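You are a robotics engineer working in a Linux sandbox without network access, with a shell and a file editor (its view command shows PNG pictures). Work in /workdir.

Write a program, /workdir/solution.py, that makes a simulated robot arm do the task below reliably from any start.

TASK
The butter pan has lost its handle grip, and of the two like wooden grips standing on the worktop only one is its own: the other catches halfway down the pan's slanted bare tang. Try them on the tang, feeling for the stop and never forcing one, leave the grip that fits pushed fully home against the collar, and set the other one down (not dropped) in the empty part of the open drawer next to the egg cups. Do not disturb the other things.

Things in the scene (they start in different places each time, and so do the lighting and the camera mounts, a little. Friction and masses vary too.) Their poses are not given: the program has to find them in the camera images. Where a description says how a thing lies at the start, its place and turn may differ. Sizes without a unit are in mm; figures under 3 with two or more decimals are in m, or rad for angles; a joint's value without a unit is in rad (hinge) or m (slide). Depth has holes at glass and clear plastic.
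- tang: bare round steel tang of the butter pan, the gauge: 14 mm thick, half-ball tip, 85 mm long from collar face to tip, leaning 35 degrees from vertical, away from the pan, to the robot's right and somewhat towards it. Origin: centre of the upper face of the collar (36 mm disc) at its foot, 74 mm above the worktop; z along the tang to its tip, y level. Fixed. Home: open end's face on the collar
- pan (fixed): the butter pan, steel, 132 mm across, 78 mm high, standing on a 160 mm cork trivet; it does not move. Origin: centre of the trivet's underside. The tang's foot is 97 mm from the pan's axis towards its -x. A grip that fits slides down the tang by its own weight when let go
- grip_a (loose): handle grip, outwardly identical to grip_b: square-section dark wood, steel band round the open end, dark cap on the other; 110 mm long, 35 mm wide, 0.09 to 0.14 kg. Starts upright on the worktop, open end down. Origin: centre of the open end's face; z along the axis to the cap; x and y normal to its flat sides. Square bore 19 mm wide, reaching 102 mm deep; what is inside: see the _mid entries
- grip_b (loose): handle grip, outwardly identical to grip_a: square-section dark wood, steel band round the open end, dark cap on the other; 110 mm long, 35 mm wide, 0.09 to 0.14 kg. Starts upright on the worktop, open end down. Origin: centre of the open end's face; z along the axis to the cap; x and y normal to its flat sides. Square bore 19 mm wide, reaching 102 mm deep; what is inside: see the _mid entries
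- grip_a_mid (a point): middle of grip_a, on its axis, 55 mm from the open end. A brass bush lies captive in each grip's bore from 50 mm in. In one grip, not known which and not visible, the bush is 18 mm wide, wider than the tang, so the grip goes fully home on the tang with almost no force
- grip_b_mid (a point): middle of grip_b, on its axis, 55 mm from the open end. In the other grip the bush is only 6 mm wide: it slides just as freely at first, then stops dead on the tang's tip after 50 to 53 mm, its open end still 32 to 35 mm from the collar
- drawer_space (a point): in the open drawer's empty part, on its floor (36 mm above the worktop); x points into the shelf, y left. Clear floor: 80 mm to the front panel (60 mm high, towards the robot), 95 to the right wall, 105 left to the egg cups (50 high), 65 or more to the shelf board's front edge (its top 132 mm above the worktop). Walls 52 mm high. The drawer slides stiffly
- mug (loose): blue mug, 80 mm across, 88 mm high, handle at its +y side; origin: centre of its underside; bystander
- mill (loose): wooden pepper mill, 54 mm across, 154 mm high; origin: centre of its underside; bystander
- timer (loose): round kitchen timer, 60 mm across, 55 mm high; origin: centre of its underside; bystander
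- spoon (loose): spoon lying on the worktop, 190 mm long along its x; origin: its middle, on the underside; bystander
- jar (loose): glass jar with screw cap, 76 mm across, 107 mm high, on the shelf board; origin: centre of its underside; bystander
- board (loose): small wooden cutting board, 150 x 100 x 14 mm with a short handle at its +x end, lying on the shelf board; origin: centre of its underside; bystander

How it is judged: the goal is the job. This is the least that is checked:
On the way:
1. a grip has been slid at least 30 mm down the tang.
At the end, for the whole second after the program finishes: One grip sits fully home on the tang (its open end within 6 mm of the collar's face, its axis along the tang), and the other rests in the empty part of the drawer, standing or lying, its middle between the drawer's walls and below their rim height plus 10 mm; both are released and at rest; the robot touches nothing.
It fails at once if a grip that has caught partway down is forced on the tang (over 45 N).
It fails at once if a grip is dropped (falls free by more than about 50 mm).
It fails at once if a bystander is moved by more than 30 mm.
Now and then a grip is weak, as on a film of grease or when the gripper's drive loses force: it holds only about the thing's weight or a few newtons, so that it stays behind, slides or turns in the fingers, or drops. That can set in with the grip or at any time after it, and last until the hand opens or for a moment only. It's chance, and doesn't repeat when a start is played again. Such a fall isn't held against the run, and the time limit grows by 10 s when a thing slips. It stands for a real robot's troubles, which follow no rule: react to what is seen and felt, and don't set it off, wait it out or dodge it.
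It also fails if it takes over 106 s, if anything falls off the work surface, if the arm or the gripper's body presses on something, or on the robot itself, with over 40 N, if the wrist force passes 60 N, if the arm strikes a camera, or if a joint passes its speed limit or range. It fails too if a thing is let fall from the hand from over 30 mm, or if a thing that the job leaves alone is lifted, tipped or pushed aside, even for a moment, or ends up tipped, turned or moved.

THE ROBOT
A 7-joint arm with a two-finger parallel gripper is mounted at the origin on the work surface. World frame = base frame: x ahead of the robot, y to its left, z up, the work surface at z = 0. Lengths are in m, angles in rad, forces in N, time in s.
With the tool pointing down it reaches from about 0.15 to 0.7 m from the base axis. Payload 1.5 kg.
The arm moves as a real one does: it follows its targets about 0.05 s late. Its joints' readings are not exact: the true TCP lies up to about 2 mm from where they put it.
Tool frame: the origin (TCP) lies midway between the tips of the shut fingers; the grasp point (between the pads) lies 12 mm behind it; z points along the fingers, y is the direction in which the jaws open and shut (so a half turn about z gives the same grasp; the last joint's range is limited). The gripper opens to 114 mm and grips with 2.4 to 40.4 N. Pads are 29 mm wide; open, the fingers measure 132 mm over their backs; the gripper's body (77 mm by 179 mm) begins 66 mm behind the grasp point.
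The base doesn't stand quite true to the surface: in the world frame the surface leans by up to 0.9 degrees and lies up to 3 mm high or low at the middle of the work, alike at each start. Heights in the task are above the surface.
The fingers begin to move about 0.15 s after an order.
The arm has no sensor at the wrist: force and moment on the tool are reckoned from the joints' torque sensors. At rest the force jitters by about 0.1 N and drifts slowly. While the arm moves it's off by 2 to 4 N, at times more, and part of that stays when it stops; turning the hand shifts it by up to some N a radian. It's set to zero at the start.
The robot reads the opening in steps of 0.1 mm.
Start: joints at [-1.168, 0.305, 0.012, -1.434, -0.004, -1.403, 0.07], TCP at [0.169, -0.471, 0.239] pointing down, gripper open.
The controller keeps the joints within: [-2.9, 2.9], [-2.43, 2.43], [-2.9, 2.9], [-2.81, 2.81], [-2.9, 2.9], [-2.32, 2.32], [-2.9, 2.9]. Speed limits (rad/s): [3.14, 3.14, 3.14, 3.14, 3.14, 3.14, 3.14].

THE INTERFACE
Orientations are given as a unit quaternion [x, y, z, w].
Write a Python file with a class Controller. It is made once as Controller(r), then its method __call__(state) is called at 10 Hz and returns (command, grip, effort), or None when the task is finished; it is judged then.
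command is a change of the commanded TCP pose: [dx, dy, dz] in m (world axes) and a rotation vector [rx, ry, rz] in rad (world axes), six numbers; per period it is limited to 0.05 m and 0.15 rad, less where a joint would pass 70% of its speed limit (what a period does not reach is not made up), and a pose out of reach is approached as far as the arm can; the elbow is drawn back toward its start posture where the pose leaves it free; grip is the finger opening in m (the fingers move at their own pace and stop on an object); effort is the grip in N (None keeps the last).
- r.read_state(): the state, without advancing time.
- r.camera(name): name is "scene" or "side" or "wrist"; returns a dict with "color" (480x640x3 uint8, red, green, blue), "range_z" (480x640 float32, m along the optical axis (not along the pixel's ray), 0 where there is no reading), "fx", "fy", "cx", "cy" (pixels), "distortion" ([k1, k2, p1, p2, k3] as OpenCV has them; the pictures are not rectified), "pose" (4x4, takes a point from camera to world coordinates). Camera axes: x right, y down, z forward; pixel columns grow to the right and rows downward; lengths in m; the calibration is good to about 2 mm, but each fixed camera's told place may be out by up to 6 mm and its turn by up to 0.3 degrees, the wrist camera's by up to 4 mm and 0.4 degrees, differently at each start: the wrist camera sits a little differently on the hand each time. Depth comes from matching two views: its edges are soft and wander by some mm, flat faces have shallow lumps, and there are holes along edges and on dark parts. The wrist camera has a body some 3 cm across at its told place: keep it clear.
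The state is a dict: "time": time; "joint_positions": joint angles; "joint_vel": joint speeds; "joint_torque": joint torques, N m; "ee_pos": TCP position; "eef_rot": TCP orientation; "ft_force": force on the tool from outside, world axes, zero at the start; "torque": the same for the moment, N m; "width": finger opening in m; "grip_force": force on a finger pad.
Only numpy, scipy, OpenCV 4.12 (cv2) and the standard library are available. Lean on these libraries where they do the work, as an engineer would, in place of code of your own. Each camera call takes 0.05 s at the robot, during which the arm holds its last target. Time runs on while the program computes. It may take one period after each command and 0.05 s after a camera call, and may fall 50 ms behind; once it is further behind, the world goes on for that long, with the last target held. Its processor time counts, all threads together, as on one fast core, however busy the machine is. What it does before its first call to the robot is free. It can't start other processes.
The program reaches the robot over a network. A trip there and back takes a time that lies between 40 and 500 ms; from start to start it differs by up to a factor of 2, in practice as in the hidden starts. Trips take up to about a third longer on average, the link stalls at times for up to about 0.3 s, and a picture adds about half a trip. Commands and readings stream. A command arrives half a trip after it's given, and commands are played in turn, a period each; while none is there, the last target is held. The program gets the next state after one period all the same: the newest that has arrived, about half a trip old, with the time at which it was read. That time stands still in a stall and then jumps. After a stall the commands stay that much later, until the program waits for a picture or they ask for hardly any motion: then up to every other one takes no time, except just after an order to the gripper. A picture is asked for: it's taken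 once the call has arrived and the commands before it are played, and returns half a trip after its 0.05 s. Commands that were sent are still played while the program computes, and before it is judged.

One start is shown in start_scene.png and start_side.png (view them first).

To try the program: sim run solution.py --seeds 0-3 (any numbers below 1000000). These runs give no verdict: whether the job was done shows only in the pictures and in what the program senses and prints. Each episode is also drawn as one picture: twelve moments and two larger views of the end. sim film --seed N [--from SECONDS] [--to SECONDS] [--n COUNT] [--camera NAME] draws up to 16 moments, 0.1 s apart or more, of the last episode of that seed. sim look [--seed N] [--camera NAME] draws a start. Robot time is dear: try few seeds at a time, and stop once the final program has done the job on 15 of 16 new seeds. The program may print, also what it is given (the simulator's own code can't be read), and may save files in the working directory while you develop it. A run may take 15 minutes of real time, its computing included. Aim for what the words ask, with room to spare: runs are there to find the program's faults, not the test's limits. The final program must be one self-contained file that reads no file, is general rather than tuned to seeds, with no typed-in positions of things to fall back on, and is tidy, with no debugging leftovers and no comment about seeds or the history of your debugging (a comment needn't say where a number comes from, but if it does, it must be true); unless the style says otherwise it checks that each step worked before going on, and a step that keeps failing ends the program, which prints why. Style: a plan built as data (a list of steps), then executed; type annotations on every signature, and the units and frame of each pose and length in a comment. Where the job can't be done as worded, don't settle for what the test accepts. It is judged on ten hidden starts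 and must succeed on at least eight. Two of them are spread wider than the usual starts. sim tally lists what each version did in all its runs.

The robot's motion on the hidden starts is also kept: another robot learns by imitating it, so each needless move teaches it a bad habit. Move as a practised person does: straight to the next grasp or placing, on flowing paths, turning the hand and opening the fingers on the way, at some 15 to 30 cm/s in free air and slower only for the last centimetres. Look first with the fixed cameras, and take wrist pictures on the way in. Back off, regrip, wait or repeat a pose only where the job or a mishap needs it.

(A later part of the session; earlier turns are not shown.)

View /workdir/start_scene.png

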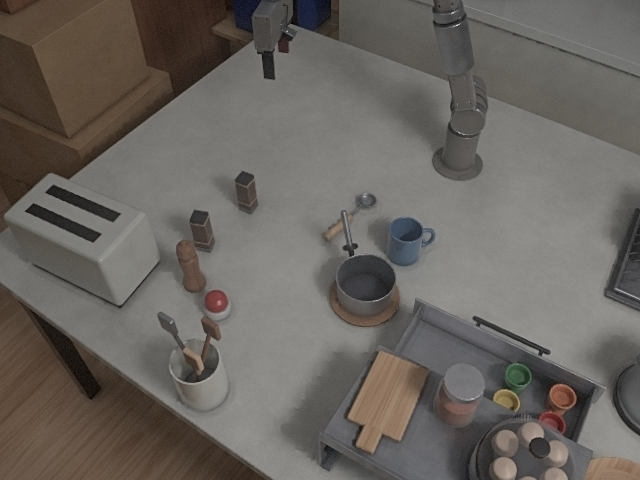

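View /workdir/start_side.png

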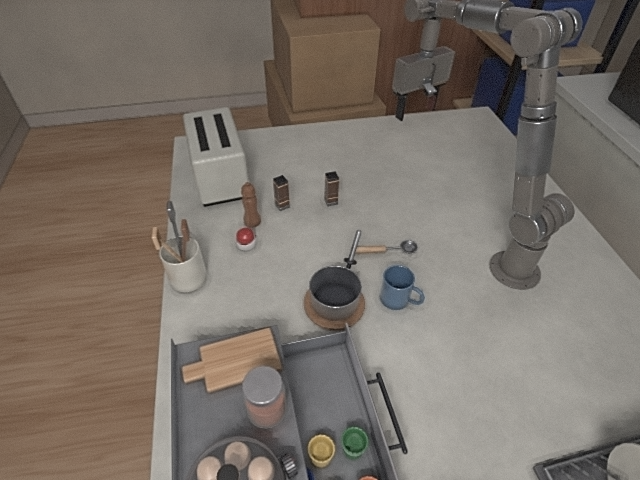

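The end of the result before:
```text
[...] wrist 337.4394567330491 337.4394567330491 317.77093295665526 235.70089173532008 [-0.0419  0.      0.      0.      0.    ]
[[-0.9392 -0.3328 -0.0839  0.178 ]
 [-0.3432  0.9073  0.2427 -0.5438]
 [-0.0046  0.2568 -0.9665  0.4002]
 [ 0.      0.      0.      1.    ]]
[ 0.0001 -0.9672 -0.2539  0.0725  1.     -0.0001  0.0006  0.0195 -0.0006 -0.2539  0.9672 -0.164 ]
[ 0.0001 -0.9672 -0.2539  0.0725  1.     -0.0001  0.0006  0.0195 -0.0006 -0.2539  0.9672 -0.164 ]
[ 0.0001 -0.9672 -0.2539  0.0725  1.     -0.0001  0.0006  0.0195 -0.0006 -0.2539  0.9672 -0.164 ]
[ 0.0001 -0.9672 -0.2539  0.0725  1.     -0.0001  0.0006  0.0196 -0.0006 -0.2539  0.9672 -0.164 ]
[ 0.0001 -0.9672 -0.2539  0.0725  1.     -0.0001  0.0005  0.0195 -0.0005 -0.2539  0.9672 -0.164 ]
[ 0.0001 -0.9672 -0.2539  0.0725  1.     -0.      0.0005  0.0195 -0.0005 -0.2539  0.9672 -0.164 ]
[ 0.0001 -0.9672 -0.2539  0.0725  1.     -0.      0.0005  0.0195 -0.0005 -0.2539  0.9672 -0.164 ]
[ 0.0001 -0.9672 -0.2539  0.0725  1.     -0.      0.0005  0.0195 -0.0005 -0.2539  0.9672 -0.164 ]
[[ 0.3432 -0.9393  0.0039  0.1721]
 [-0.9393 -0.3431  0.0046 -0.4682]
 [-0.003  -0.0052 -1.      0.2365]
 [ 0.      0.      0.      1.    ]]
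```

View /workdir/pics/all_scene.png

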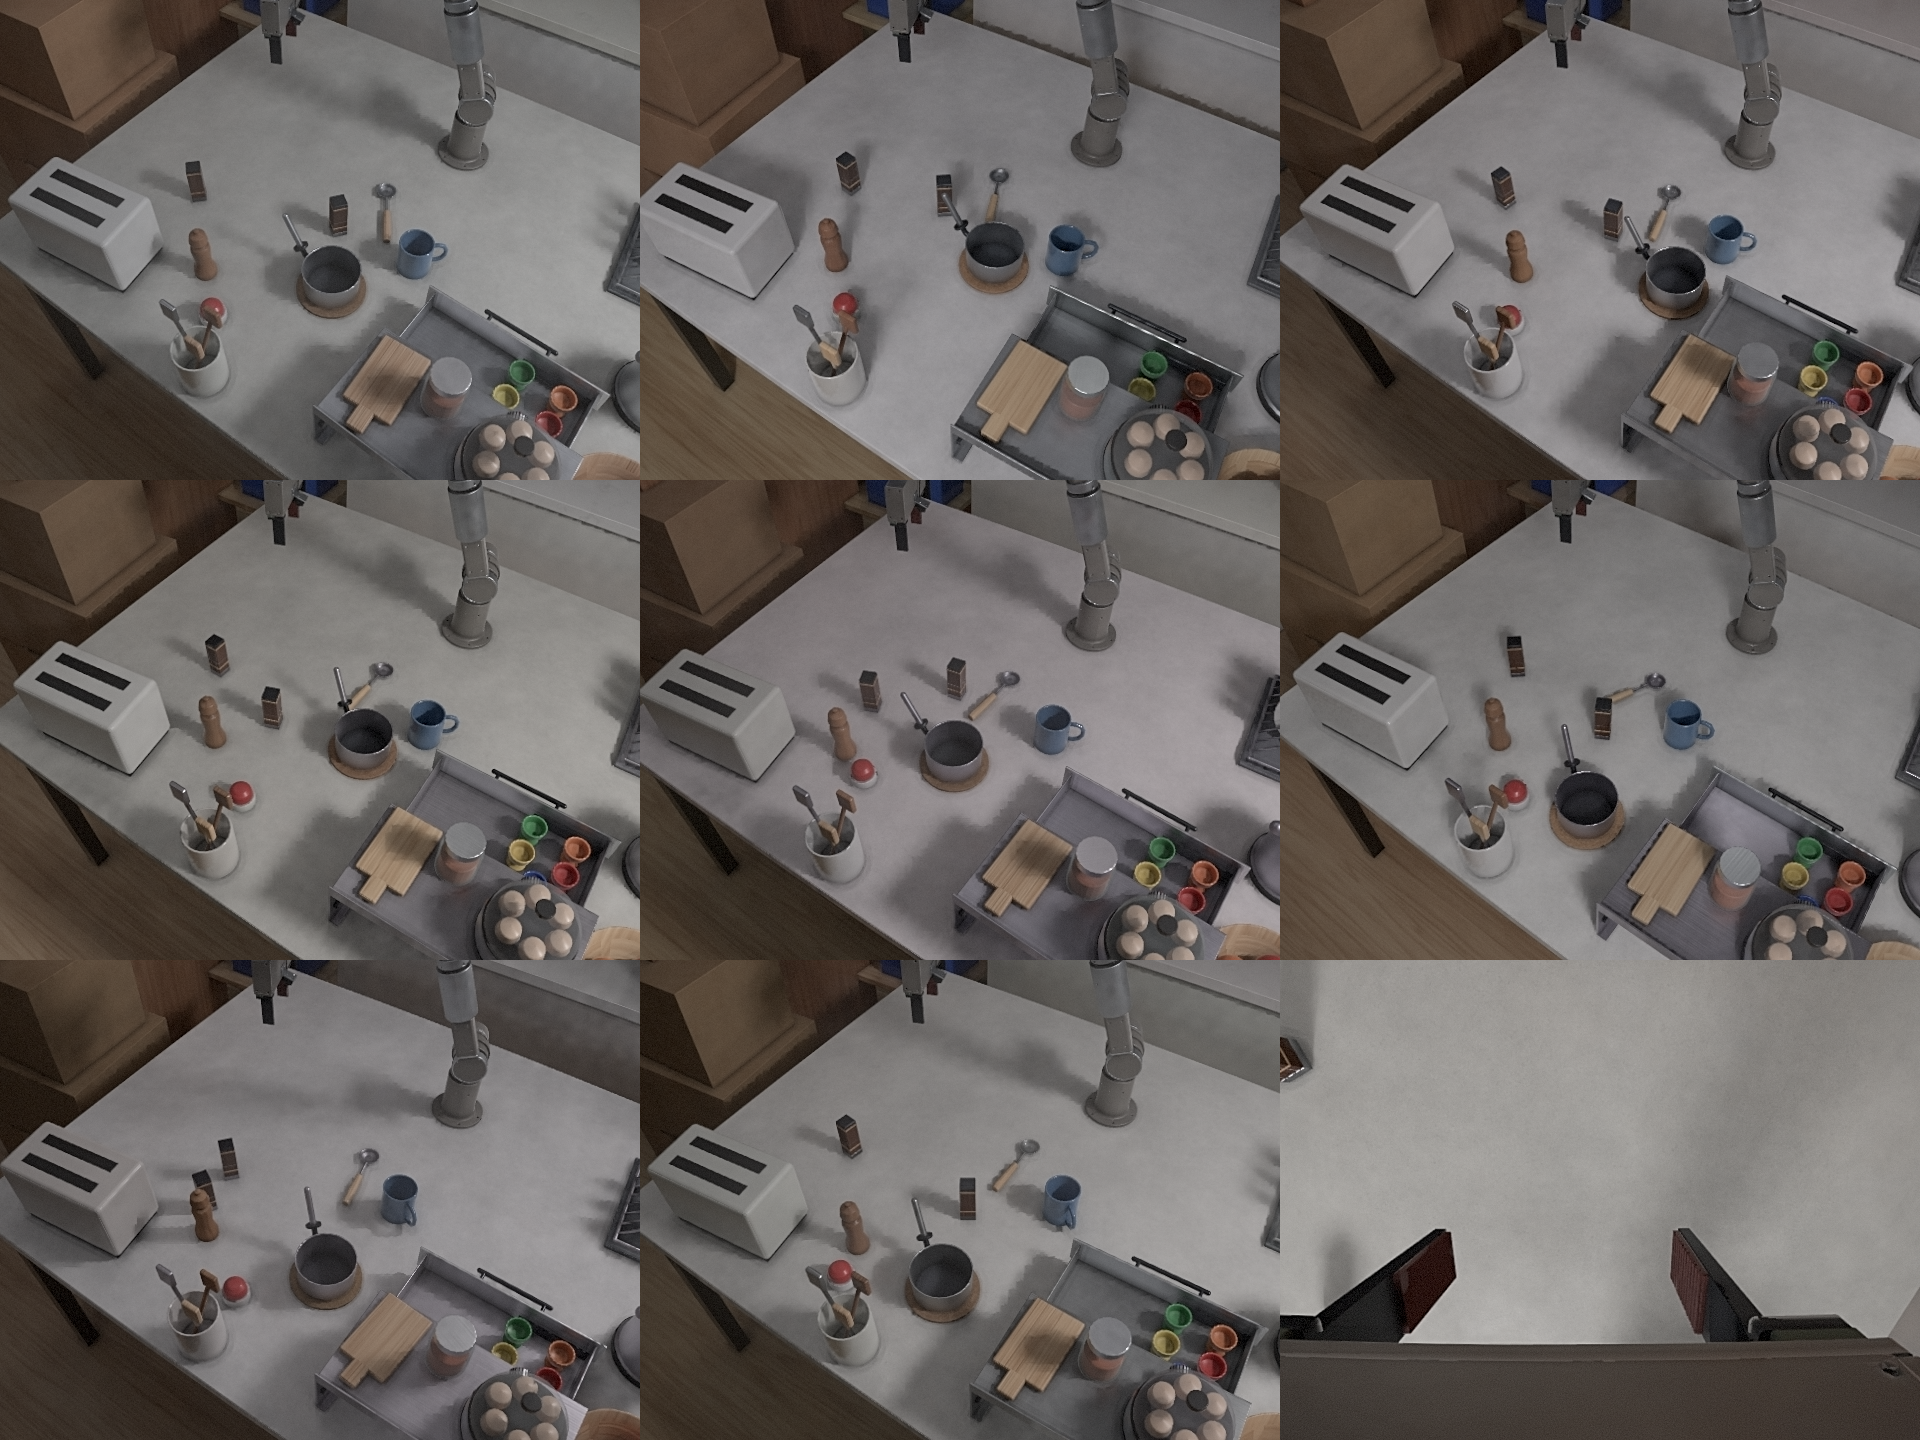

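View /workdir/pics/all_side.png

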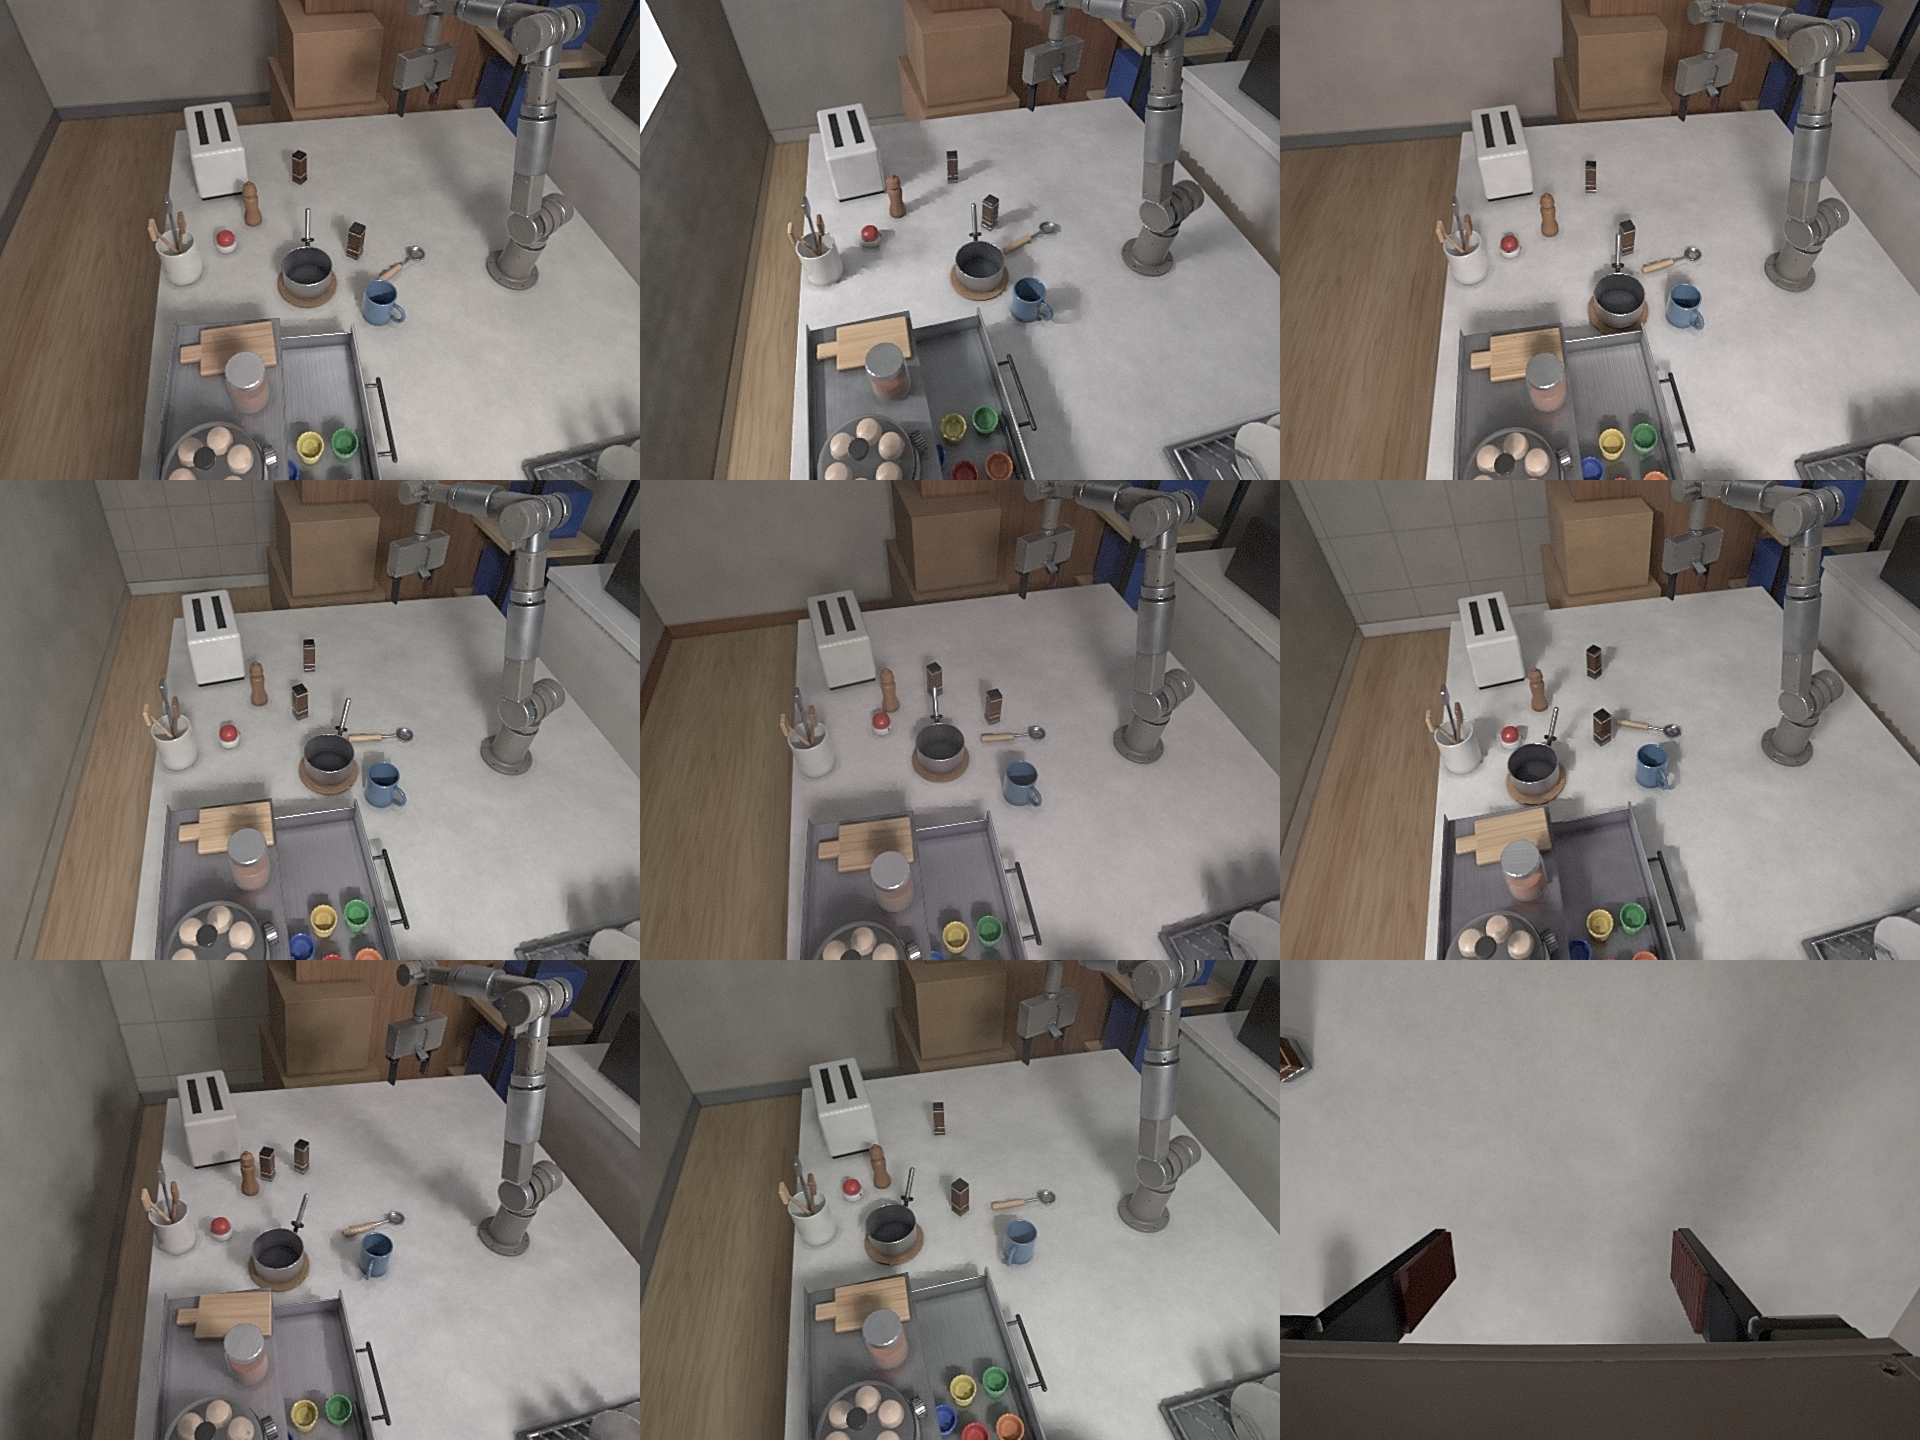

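```bash
cd /workdir; cat > dev/u.py <<'E'
import pickle, numpy as np, cv2
np.set_printoptions(precision=4,suppress=True,linewidth=150)
def load(i): return pickle.load(open(f'/workdir/data/s{i}.pkl','rb'))
def rays(c):
    K=np.array([[c['fx'],0,c['cx']],[0,c['fy'],c['cy']],[0,0,1]])
    u,v=np.meshgrid(np.arange(640.),np.arange(480.))
    n=cv2.undistortPoints(np.stack([u,v],-1).reshape(-1,1,2),K,np.array(c['distortion'],float)).reshape(480,640,2)
    return np.dstack([n,np.ones((480,640))])
def cloud(c):
    P=rays(c)*c['range_z'][...,None]
    return P@c['pose'][:3,:3].T+c['pose'][:3,3], c['range_z']>0
def plane(P):
    m=np.abs(P[:,2])<0.03
    for t in (0.015,0.008,0.005,0.004):
        A=np.c_[P[m,:2],np.ones(m.sum())]; co=np.linalg.lstsq(A,P[m,2],rcond=None)[0]
        r=P[:,2]-P[:,:2]@co[:2]-co[2]; m=np.abs(r)<t
    return co,r[m].std()
E
cat > dev/v2.py <<'E'
from u import *
out=[]
for i in range(8):
    d=load(i); row=[]
    for n in ('scene','side'):
        W,ok=cloud(d[n]); P=W[ok]; 
        m=(P[:,0]>0.1)&(P[:,0]<0.8)&(abs(P[:,1])<0.55); P=P[m]
        co,s=plane(P); print(i,n,co,s, co@[0.45,0,1])
        h=P[:,2]-P[:,:2]@co[:2]-co[2]
        im=np.zeros((450,550),np.float32)-1
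        a=((0.9-P[:,0])/0.002).astype(int); b=((0.55-P[:,1])/0.002).astype(int)
        np.maximum.at(im,(a,b),h)
        col=cv2.applyColorMap(np.clip(im/0.2*255+10,0,255).astype(np.uint8),cv2.COLORMAP_TURBO); col[im==-1]=0
        row.append(col[40:410])
    out.append(np.hstack(row))
    W,ok=cloud(d['wrist']); print('   wrist',plane(W[ok]))
cv2.imwrite('pics/h.png',cv2.resize(np.vstack([out[1],out[6],out[5]]),None,fx=1.6,fy=1.6,interpolation=cv2.INTER_NEAREST))
E
PYTHONPATH=dev python3 dev/v2.py
```

View /workdir/pics/h.png

```text
Traceback (most recent call last):
  File "/workdir/dev/v2.py", line 1, in <module>
    from u import *
  File "/workdir/dev/u.py", line 1, in <module>
    import pickle, numpy as np, cv2
ModuleNotFoundError: No module named 'cv2'
```

```text
The path /workdir/pics/h.png does not exist. Please provide a valid path.
```

```bash
cd /workdir; echo $PYTHONPATH; python3 dev/v2.py
```

View /workdir/pics/h.png

```text
0 scene [-0.0018  0.0142  0.0044] 0.0020995801189235357 0.00353163310486706
0 side [-0.002   0.0122  0.0024] 0.001915288557478726 0.0014505227261617996
   wrist (array([0.0056, 0.0148, 0.0003]), np.float64(0.0008511112186897808))
1 scene [ 0.0043  0.0121 -0.0068] 0.0020835057972423384 -0.004886976711388246
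1 side [ 0.0007  0.0085 -0.0017] 0.0019124347951209992 -0.0013595436491053946
   wrist (array([0.0017, 0.0137, 0.0012]), np.float64(0.0008525091381603567))
2 scene [ 0.0035  0.0151 -0.0055] 0.002091512424773848 -0.003986077572447445
2 side [ 0.0067  0.0119 -0.0139] 0.0019379738116359357 -0.010844970125255694
   wrist (array([-0.002 ,  0.0104, -0.0007]), np.float64(0.0008528183122552106))
3 scene [ 0.0037  0.0075 -0.0041] 0.002110486683926377 -0.0024132697155746603
3 side [0.0035 0.0046 0.0014] 0.0019274933045993609 0.0029479753501670944
   wrist (array([0.0031, 0.0144, 0.0032]), np.float64(0.0008470226787912903))
4 scene [-0.0014  0.0099  0.002 ] 0.0020963464948915425 0.0013963300506225885
4 side [-0.0003  0.0119 -0.0027] 0.0019288682578959791 -0.0028858460953072157
   wrist (array([ 0.0013,  0.0141, -0.0014]), np.float64(0.0008530789478975543))
5 scene [-0.0001  0.0074  0.0053] 0.0020897909654511615 0.005252945400199836
5 side [ 0.0048  0.012  -0.0012] 0.0019193133488900702 0.0010066490306696544
   wrist (array([ 0.0005,  0.0113, -0.001 ]), np.float64(0.0008536844428092242))
6 scene [0.0028 0.0093 0.0011] 0.0020996039707398078 0.0024079032499272823
6 side [0.0059 0.0087 0.0019] 0.001925758023547568 0.004563430306304571
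   wrist (array([0.0021, 0.0144, 0.0025]), np.float64(0.0008501607483598431))
7 scene [0.0003 0.0102 0.0059] 0.0021045743421060762 0.005999345684184553
7 side [0.0024 0.0091 0.0008] 0.0019078403303514919 0.001892197771224735
   wrist (array([-0.0019,  0.015 ,  0.0027]), np.float64(0.0008492475387229728))
```

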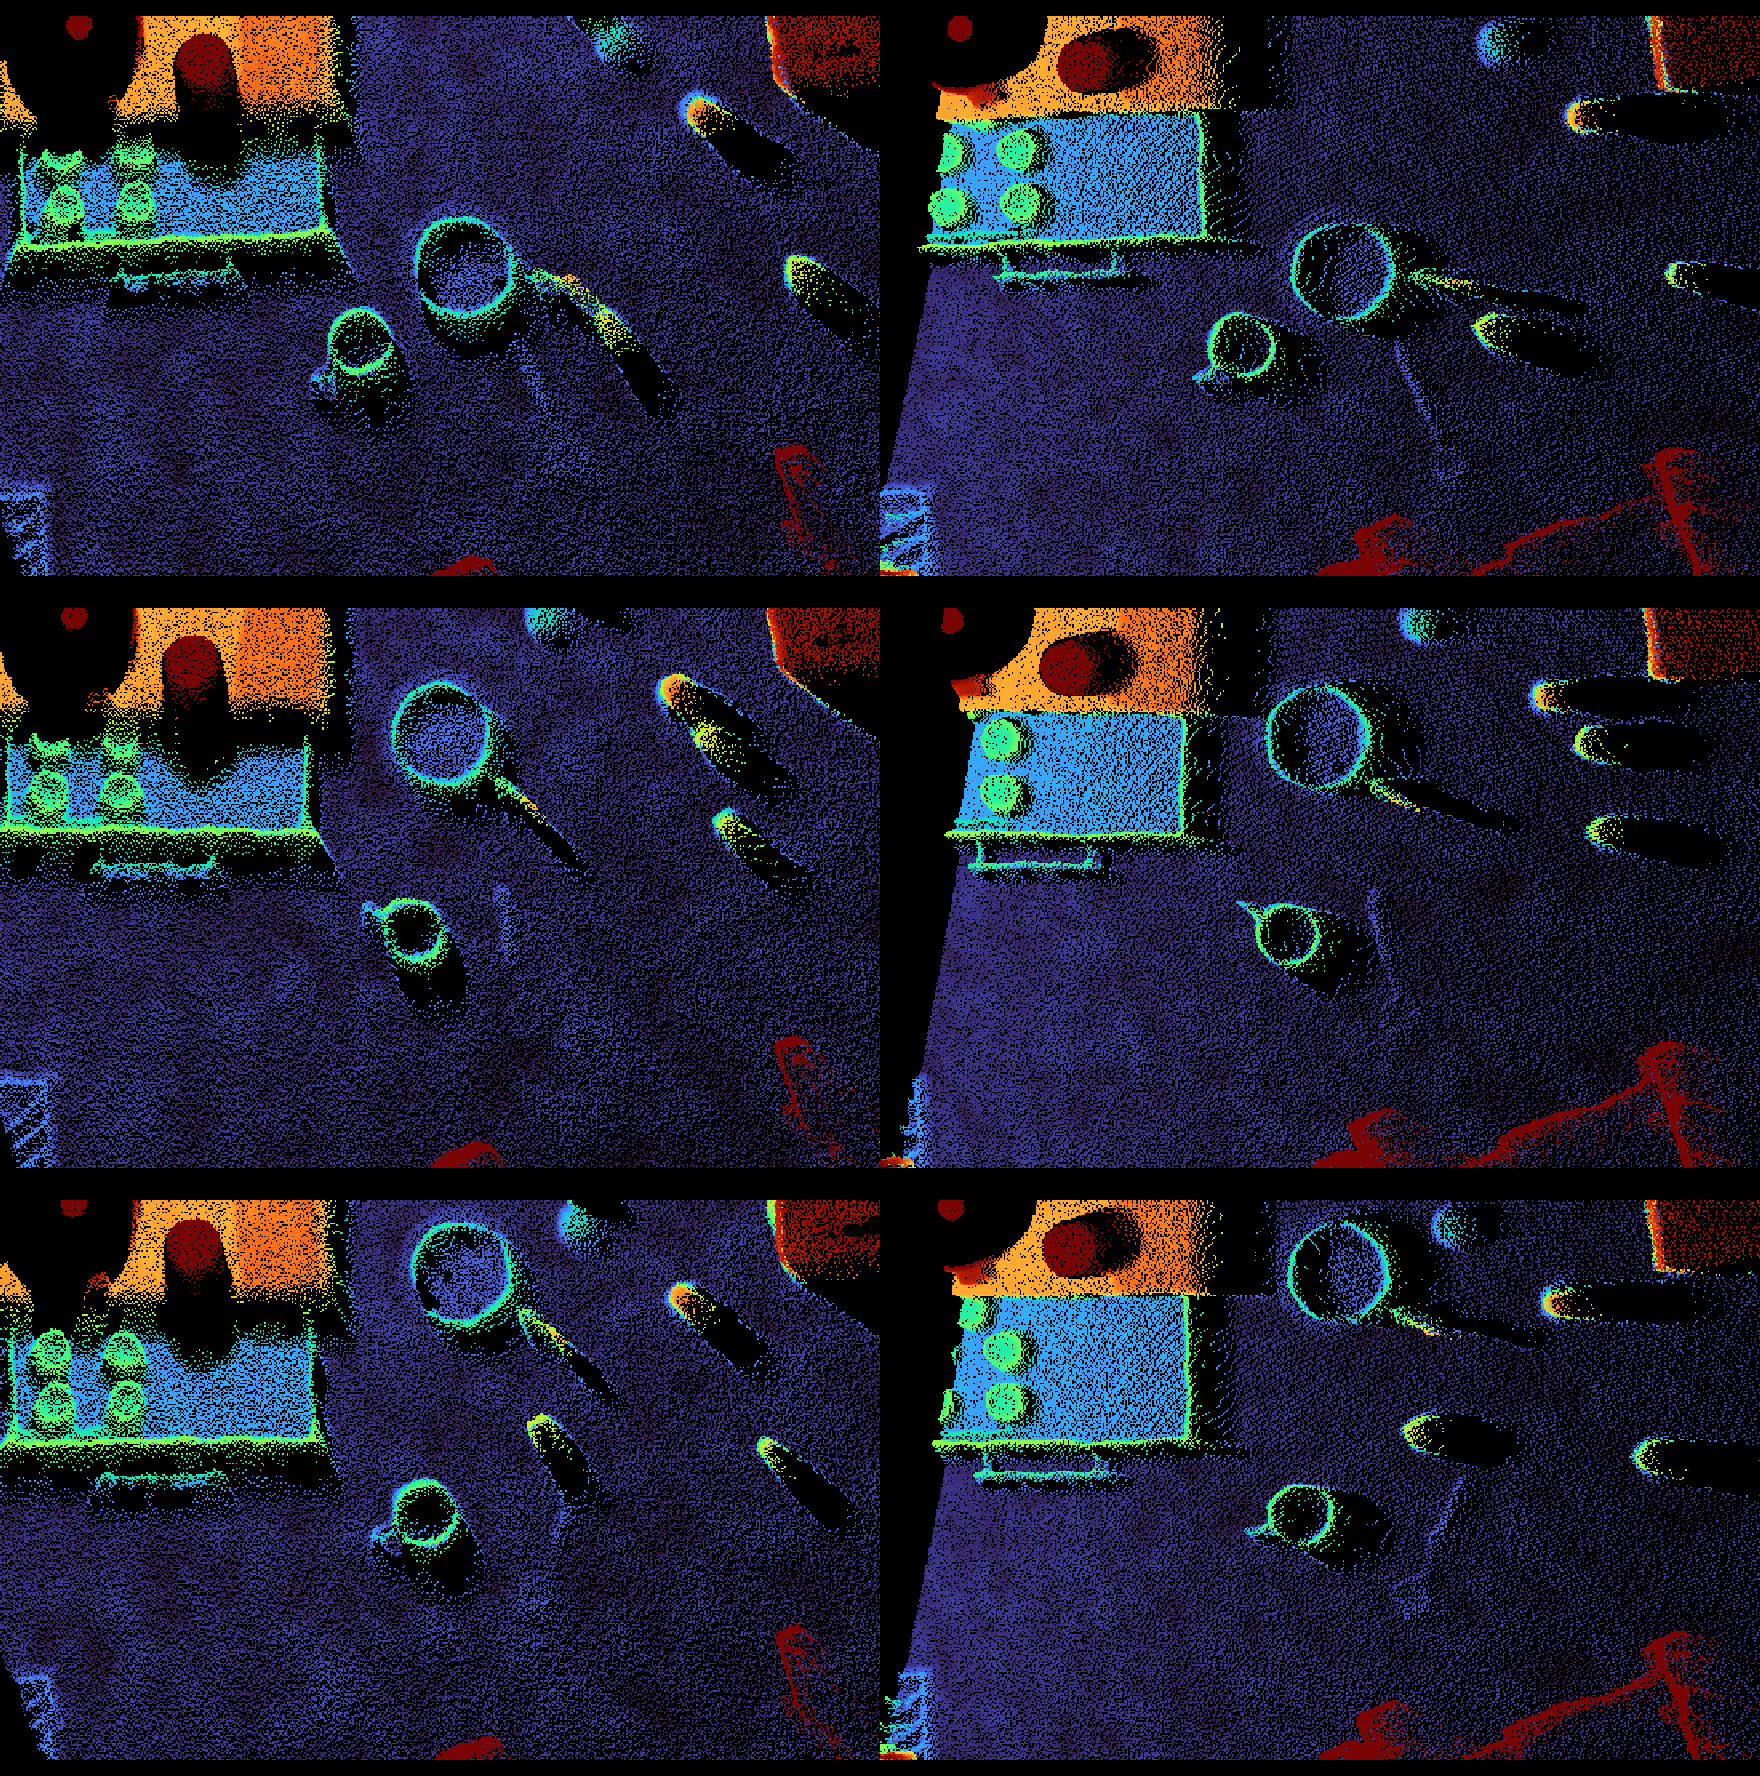

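```bash
cd /workdir; cat > dev/v3.py <<'E'
from u import *
rows=[]
for i,n,x,y in ((1,'scene',170,140),(6,'scene',170,160),(1,'side',230,140),(4,'side',220,165)):
    c=load(i)[n]; W,ok=cloud(c)
    col=cv2.applyColorMap(np.clip(W[...,2]/0.2*255+10,0,255).astype(np.uint8),cv2.COLORMAP_TURBO); col[~ok]=0
    rows.append(np.hstack([c['color'][y:y+130,x:x+200,::-1],col[y:y+130,x:x+200]]))
cv2.imwrite('pics/z.png',cv2.resize(np.vstack(rows),None,fx=3.5,fy=3.5,interpolation=cv2.INTER_NEAREST))
E
python3 dev/v3.py
```

View /workdir/pics/z.png

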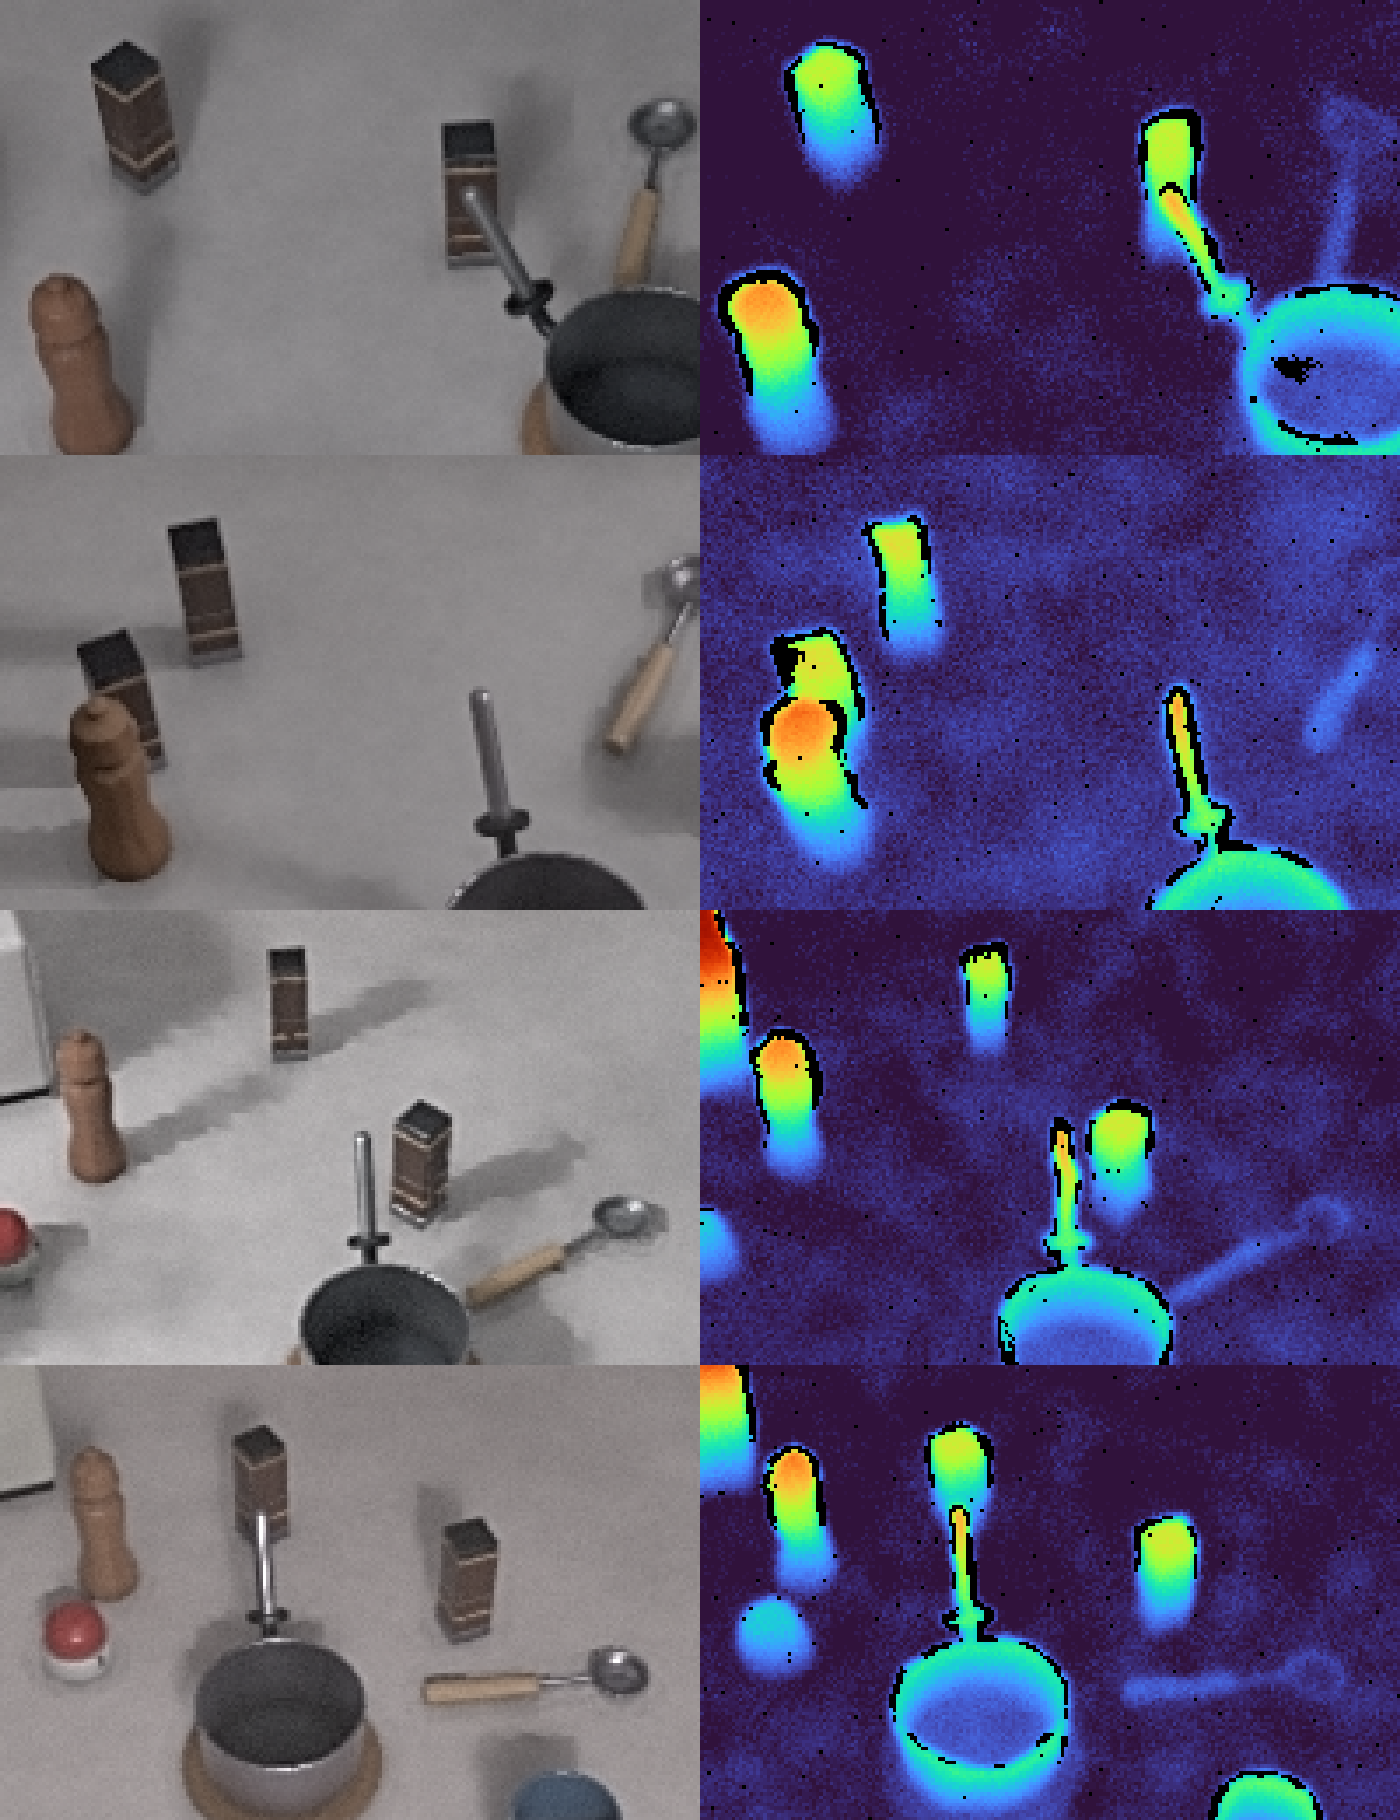

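```bash
cd /workdir; cat > dev/p1.py <<'E'
"""Find which of two handle grips fits the butter pan's tang, fit it, and put the other in the drawer.

Lengths are in m, angles in rad, forces in N, times in s. Poses are 4x4 matrices that take a point
from a thing's own frame to the world (robot base) frame, unless a comment names another frame.
"""
from __future__ import annotations

from collections import deque
from dataclasses import dataclass, field
from functools import cached_property
from typing import Any, Callable, Generator, Optional, Sequence

import cv2
import numpy as np
from scipy import ndimage
from scipy.interpolate import BSpline
from scipy.optimize import least_squares
from scipy.spatial import cKDTree
from scipy.spatial.transform import Rotation

Array = np.ndarray
cv2.setNumThreads(1)

# Sizes of the things, m.
GRIP_LENGTH = 0.110
GRIP_HALF = 0.0175        # half the width across the flats
TANG_LENGTH = 0.085       # collar face to tip
TANG_RADIUS = 0.007
TANG_LEAN = np.radians(35.0)  # from the worktop's normal
COLLAR_RADIUS = 0.018
COLLAR_HEIGHT = 0.074     # centre of its face above the worktop
COLLAR_OFFSET = 0.097     # centre of its face from the pan's axis
PAN_RADIUS = 0.066
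PAN_HEIGHT = 0.078
DRAWER_FLOOR = 0.036      # above the worktop
DRAWER_FRONT = 0.080      # from the drawer's empty spot to the front panel
DRAWER_RIGHT = 0.095      # from the drawer's empty spot to the right wall
REACH = (0.13, 0.80)      # ring round the base axis in which things are looked for
UP = np.array([0.0, 0.0, 1.0])


class StepFailed(Exception):
    """A step's check showed that it did not work."""


# ---------------------------------------------------------------- geometry

def unit(v: Array) -> Array:
    return v / np.linalg.norm(v, axis=-1, keepdims=True)


def pose_of(rotation: Array, position: Array) -> Array:
    pose = np.eye(4)
    pose[:3, :3], pose[:3, 3] = rotation, position
    return pose


def frame(position: Array, z_axis: Array, x_hint: Array) -> Array:
    """The pose at `position` with the given z axis and its x axis as near to `x_hint` as can be."""
    z = unit(z_axis)
    y = unit(np.cross(z, x_hint))
    return pose_of(np.column_stack([np.cross(y, z), y, z]), position)


def apply(pose: Array, points: Array) -> Array:
    return np.asarray(points) @ pose[:3, :3].T + pose[:3, 3]


def invert(pose: Array) -> Array:
    return np.linalg.inv(pose)


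def turn(rotvec: Sequence[float]) -> Array:
    return Rotation.from_rotvec(np.array(rotvec, float)).as_matrix()


def shifted(pose: Array, offset: Sequence[float]) -> Array:
    """`pose` moved by `offset` (m, along its own axes)."""
    return pose_of(pose[:3, :3], apply(pose, offset))


def heading(angle: float) -> Array:
    return np.array([np.cos(angle), np.sin(angle), 0.0])


def azimuth(v: Array) -> float:
    return float(np.arctan2(v[1], v[0]))


def wrap(angle: float) -> float:
    return (angle + np.pi) % (2 * np.pi) - np.pi


# ---------------------------------------------------------------- pictures

class View:
    """One colour and depth picture, and the pose it was taken from."""
    _rays: dict[tuple, Array] = {}

    def __init__(self, picture: dict[str, Any]) -> None:
        self.color = picture["color"]
        self.depth = picture["range_z"]        # m along the optical axis, 0 where unknown
        self.pose = np.array(picture["pose"])  # camera frame -> world
        self.matrix = np.array([[picture["fx"], 0, picture["cx"]], [0, picture["fy"], picture["cy"]], [0, 0, 1]])
        self.distortion = np.array(picture["distortion"], float)

    @property
    def rays(self) -> Array:
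        """Per pixel, the point at depth 1 m in the camera frame."""
        key = (*self.matrix.ravel(), *self.distortion)
        if key not in self._rays:
            x, y = cv2.initInverseRectificationMap(self.matrix, self.distortion, np.eye(3), np.eye(3),
                                                   self.depth.shape[::-1], cv2.CV_32FC1)
            self._rays[key] = np.dstack([x, y, np.ones_like(x)])
        return self._rays[key]

    @cached_property
    def solid(self) -> Array:
        """Pixels whose depth lies on a surface, not on the smear between two surfaces."""
        known = self.depth > 0
        square = np.ones((3, 3), np.uint8)
        step = cv2.dilate(self.depth, square) - cv2.erode(np.where(known, self.depth, np.float32(9)), square)
        return known & (step < 0.004 + 9 * self.depth / self.matrix[0, 0])

    @cached_property
    def smooth(self) -> Array:
        return cv2.GaussianBlur(self.color.astype(np.float32), (0, 0), 0.7)

    def cloud(self, stride: int = 1) -> tuple[Array, Array]:
        """Surface points (m, world) and their colours."""
        cut = np.s_[::stride, ::stride]
        keep = self.solid[cut]
        return apply(self.pose, self.rays[cut][keep] * self.depth[cut][keep, None]), self.color[cut][keep]

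    def project(self, points: Array) -> tuple[Array, Array]:
        """Pixel (column, row) and depth (m) of world points."""
        local = apply(invert(self.pose), points)
        xy = local[..., :2] / np.maximum(local[..., 2:], 1e-3)
        r2 = np.minimum((xy ** 2).sum(-1, keepdims=True), 2.0)
        k1, k2, p1, p2, k3 = self.distortion
        tangential = 2 * xy * (xy @ [p2, p1])[..., None] + r2 * [p2, p1]
        bent = xy * (1 + r2 * (k1 + r2 * (k2 + r2 * k3))) + tangential
        return bent * self.matrix.diagonal()[:2] + self.matrix[:2, 2], local[..., 2]

    def sample(self, image: Array, pixels: Array, mode: int = cv2.INTER_NEAREST) -> Array:
        """`image` at `pixels`; zero outside the picture."""
        flat = pixels.reshape(-1, 1, 2).astype(np.float32)
        values = np.concatenate([cv2.remap(image, flat[i:i + 30000], None, mode) for i in range(0, len(flat), 30000)])
        return values.reshape(pixels.shape[:-1] + image.shape[2:])


def in_reach(points: Array) -> Array:
    radius = np.hypot(points[:, 0], points[:, 1])
    return (radius > REACH[0]) & (radius < REACH[1]) & (points[:, 0] > -0.1)


def fit_worktop(view: View) -> Array:
    """The worktop's frame in the world: z is its normal, the origin lies on the base axis."""
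    points = view.cloud(4)[0]
    points = points[in_reach(points) & (np.abs(points[:, 2]) < 0.025)]
    design = np.column_stack([points[:, :2], np.ones(len(points))])
    plane = np.array([0.0, 0.0, np.median(points[:, 2])])
    for band in (0.015, 0.008, 0.005, 0.004):
        near = np.abs(points[:, 2] - design @ plane) < band
        plane = np.linalg.lstsq(design[near], points[near, 2], rcond=None)[0]
    return frame(plane[2] * UP, np.array([-plane[0], -plane[1], 1.0]), heading(0))


# ---------------------------------------------------------------- survey with the fixed cameras

CELL = 0.004  # m, side of a cell of the top-down maps
CELLS = int(2 * REACH[1] / CELL)


def top_down(points: Array) -> Array:
    """Count of points in each cell of a map of the worktop, indexed [x, y]."""
    index = ((points[:, :2] + REACH[1]) / CELL).astype(int)
    return np.bincount(index[:, 0] * CELLS + index[:, 1], minlength=CELLS ** 2).reshape(CELLS, CELLS).astype(np.float32)


def cell_centre(index: Sequence[int]) -> Array:
    return (np.asarray(index) + 0.5) * CELL - REACH[1]


def ring_mean(image: Array, inner: float, outer: float) -> Array:
    """Mean of a top-down map over a ring (radii in m) round each cell."""
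    n = int(outer / CELL) + 1
    radius = CELL * np.hypot(*np.mgrid[-n:n + 1, -n:n + 1])
    ring = ((radius >= inner) & (radius <= outer)).astype(np.float32)
    return cv2.filter2D(image.astype(np.float32), -1, ring / ring.sum())


def peak(score: Array) -> tuple[Array, float]:
    index = np.unravel_index(np.argmax(score), score.shape)
    return cell_centre(index), float(score[index])


def layer(points: Array, low: float, high: float) -> Array:
    return points[(points[:, 2] > low) & (points[:, 2] < high)]


def tang_frame(pan_centre: Array, lean_azimuth: float) -> Array:
    """The tang's pose in the worktop frame: z to its tip, x to its lower side, y level."""
    out = heading(lean_azimuth)
    foot = np.append(pan_centre, COLLAR_HEIGHT) + COLLAR_OFFSET * out
    return frame(foot, np.sin(TANG_LEAN) * out + np.cos(TANG_LEAN) * UP, out)


def find_tang(points: Array) -> Array:
    """Rough pose of the tang from points, both in the worktop frame: the pan's rim, then the rod beside it."""
    rim = layer(points, 0.055, PAN_HEIGHT + 0.008)
    filled = top_down(rim) > 0
    score = ring_mean(filled, PAN_RADIUS - 0.007, PAN_RADIUS + 0.002) - ring_mean(top_down(layer(points, 0.04, 0.3)) > 0, 0, 0.05)
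    centre, best = peak(score)
    if best < 0.3:
        raise StepFailed("the pan is not to be seen")
    rim = rim[np.abs(np.linalg.norm(rim[:, :2] - centre, axis=1) - PAN_RADIUS) < 0.012]
    centre = least_squares(lambda c: np.linalg.norm(rim[:, :2] - c, axis=1) - (PAN_RADIUS - 0.002), centre,
                           loss="soft_l1", f_scale=0.002).x
    near = layer(points[np.linalg.norm(points[:, :2] - centre, axis=1) < 0.17], 0.06, 0.16)
    angles = np.radians(np.arange(-180, 180, 2.0))
    rods = np.array([apply(tang_frame(centre, a), np.outer(np.linspace(0, 0.08, 9), UP)) for a in angles])
    distance = cKDTree(near).query(rods, k=4)[0].mean(-1)
    support = ndimage.gaussian_filter1d(np.exp(-(distance / 0.012) ** 2).mean(1), 1.0, mode="wrap")
    if support.max() < 0.25:
        raise StepFailed("the tang is not to be seen")
    return tang_frame(centre, angles[np.argmax(support)])


def find_drawer(points: Array) -> Array:
    """Pose of the drawer's empty spot from points, both in the worktop frame: x into the shelf, y left."""
    floor = cv2.morphologyEx((top_down(layer(points, DRAWER_FLOOR - 0.006, DRAWER_FLOOR + 0.006)) > 0).astype(np.uint8),
                             cv2.MORPH_CLOSE, np.ones((2, 2), np.uint8))
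    spot, best = peak(ring_mean(floor, 0, 0.075))
    if best < 0.6:
        raise StepFailed("the drawer's floor is not to be seen")
    walls = layer(points[np.linalg.norm(points[:, :2] - spot, axis=1) < 0.18], DRAWER_FLOOR + 0.02, DRAWER_FLOOR + 0.062)
    walls = walls[:, :2] - spot

    def wall(angle: float) -> tuple[float, float]:
        """Support for, and distance (m) of, a wall that lies in this direction from the spot."""
        count, edges = np.histogram(walls @ heading(angle)[:2], bins=50, range=(0.04, 0.14))
        count = ndimage.gaussian_filter1d(count.astype(float), 1.0)
        return count.max(), edges[np.argmax(count)] + 0.001

    angles = azimuth(spot) + np.radians(np.arange(-65, 45, 1.0))
    yaw = max(angles, key=lambda a: wall(a + np.pi)[0] + wall(a - np.pi / 2)[0])
    rough = frame(np.append(spot, DRAWER_FLOOR), UP, heading(yaw))
    return shifted(rough, [DRAWER_FRONT - wall(yaw + np.pi)[1], DRAWER_RIGHT - wall(yaw - np.pi / 2)[1], 0])


def find_caps(points: Array, colors: Array) -> list[tuple[Array, float]]:
    """Places (m, worktop frame) and scores of dark, free-standing tops at a grip's height."""
    at_height = np.abs(points[:, 2] - GRIP_LENGTH) < 0.008
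    dark = at_height & (colors.max(1) < 0.55 * np.median(colors[np.abs(points[:, 2]) < 0.004]))
    score = (ring_mean(top_down(points[dark]) > 0, 0, 0.018)
             - 2 * ring_mean(top_down(points[at_height]) > 0, 0.034, 0.05)
             - ring_mean(top_down(layer(points, GRIP_LENGTH + 0.015, 0.2)) > 0, 0, 0.025))
    found = []
    for _ in range(5):
        place, best = peak(score)
        found.append((place, best))
        cv2.circle(score, tuple(int(i) for i in (place[::-1] + REACH[1]) / CELL), int(0.04 / CELL), -1.0, -1)
    return found
E
cat > dev/t1.py <<'E'
from u import load
import time
from p1 import *
for i in range(8):
    d=load(i); t=time.process_time()
    P=[];C=[]
    for n in ('scene','side'):
        v=View(d[n]); T=fit_worktop(v); p,c=v.cloud(); p=apply(invert(T),p); m=in_reach(p); P.append(p[m]); C.append(c[m])
    P=np.vstack(P);C=np.vstack(C)
    t1=time.process_time()
    tg=find_tang(P); dr=find_drawer(P); caps=find_caps(P,C)
    print(i,'tang',tg[:3,3],round(np.degrees(azimuth(tg[:3,2]))),'drawer',dr[:3,3],round(np.degrees(azimuth(dr[:3,0]))),round(t1-t,2),round(time.process_time()-t1,2))
    print('    ',[(p.round(3).tolist(),round(s,2)) for p,s in caps])
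import u
print(abs(u.rays(d['side'])-v.rays).max())
E
python3 dev/t1.py
```

```text
0 tang [ 0.5527 -0.1324  0.074 ] -98 drawer [0.5819 0.2698 0.036 ] -3 1.18 0.54
     [([0.422, -0.118], 0.83), ([0.526, -0.47], 0.71), ([0.742, 0.73], 0.0), ([0.718, 0.646], 0.0), ([0.678, 0.606], 0.0)]
1 tang [ 0.4742 -0.1247  0.074 ] -96 drawer [0.6042 0.2441 0.036 ] 3 0.47 0.58
     [([0.41, -0.21], 0.86), ([0.482, -0.446], 0.71), ([0.45, -0.154], 0.01), ([0.718, -0.594], 0.0), ([0.726, 0.446], 0.0)]
2 tang [ 0.5043 -0.0358  0.074 ] -94 drawer [0.5553 0.2781 0.036 ] 1 0.59 0.57
     [([0.454, -0.138], 0.83), ([0.518, -0.422], 0.59), ([0.63, 0.378], 0.06), ([0.622, 0.438], 0.01), ([0.49, -0.05], 0.0)]
3 tang [ 0.4514 -0.1037  0.074 ] -122 drawer [0.5512 0.254  0.036 ] -1 0.71 0.54
     [([0.554, -0.238], 0.86), ([0.494, -0.454], 0.7), ([0.682, 0.63], 0.0), ([0.726, 0.45], 0.0), ([0.754, -0.594], 0.0)]
4 tang [ 0.5558 -0.17    0.074 ] -94 drawer [0.582  0.2778 0.036 ] -4 0.5 0.53
     [([0.386, -0.182], 0.84), ([0.534, -0.334], 0.78), ([0.438, 0.606], 0.06), ([0.542, -0.19], 0.01), ([0.754, 0.45], 0.0)]
5 tang [ 0.6542 -0.1044  0.074 ] -124 drawer [0.5812 0.2621 0.036 ] 0 0.64 0.54
     [([0.514, -0.122], 0.77), ([0.482, -0.41], 0.64), ([0.626, -0.138], 0.05), ([0.658, 0.422], 0.01), ([0.762, 0.69], 0.0)]
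6 tang [ 0.5797 -0.0737  0.074 ] -128 drawer [0.6028 0.2679 0.036 ] 0 0.23 0.56
     [([0.638, -0.334], 0.77), ([0.526, -0.354], 0.71), ([0.55, -0.102], 0.1), ([0.778, 0.122], 0.01), ([0.694, -0.594], 0.0)]
7 tang [ 0.6434 -0.133   0.074 ] -124 drawer [0.5714 0.2541 0.036 ] 2 0.37 0.54
     [([0.502, -0.118], 0.8), ([0.502, -0.466], 0.74), ([0.638, 0.362], 0.06), ([0.614, -0.17], 0.03), ([0.682, 0.122], 0.03)]
2.9802231349407293e-08
```

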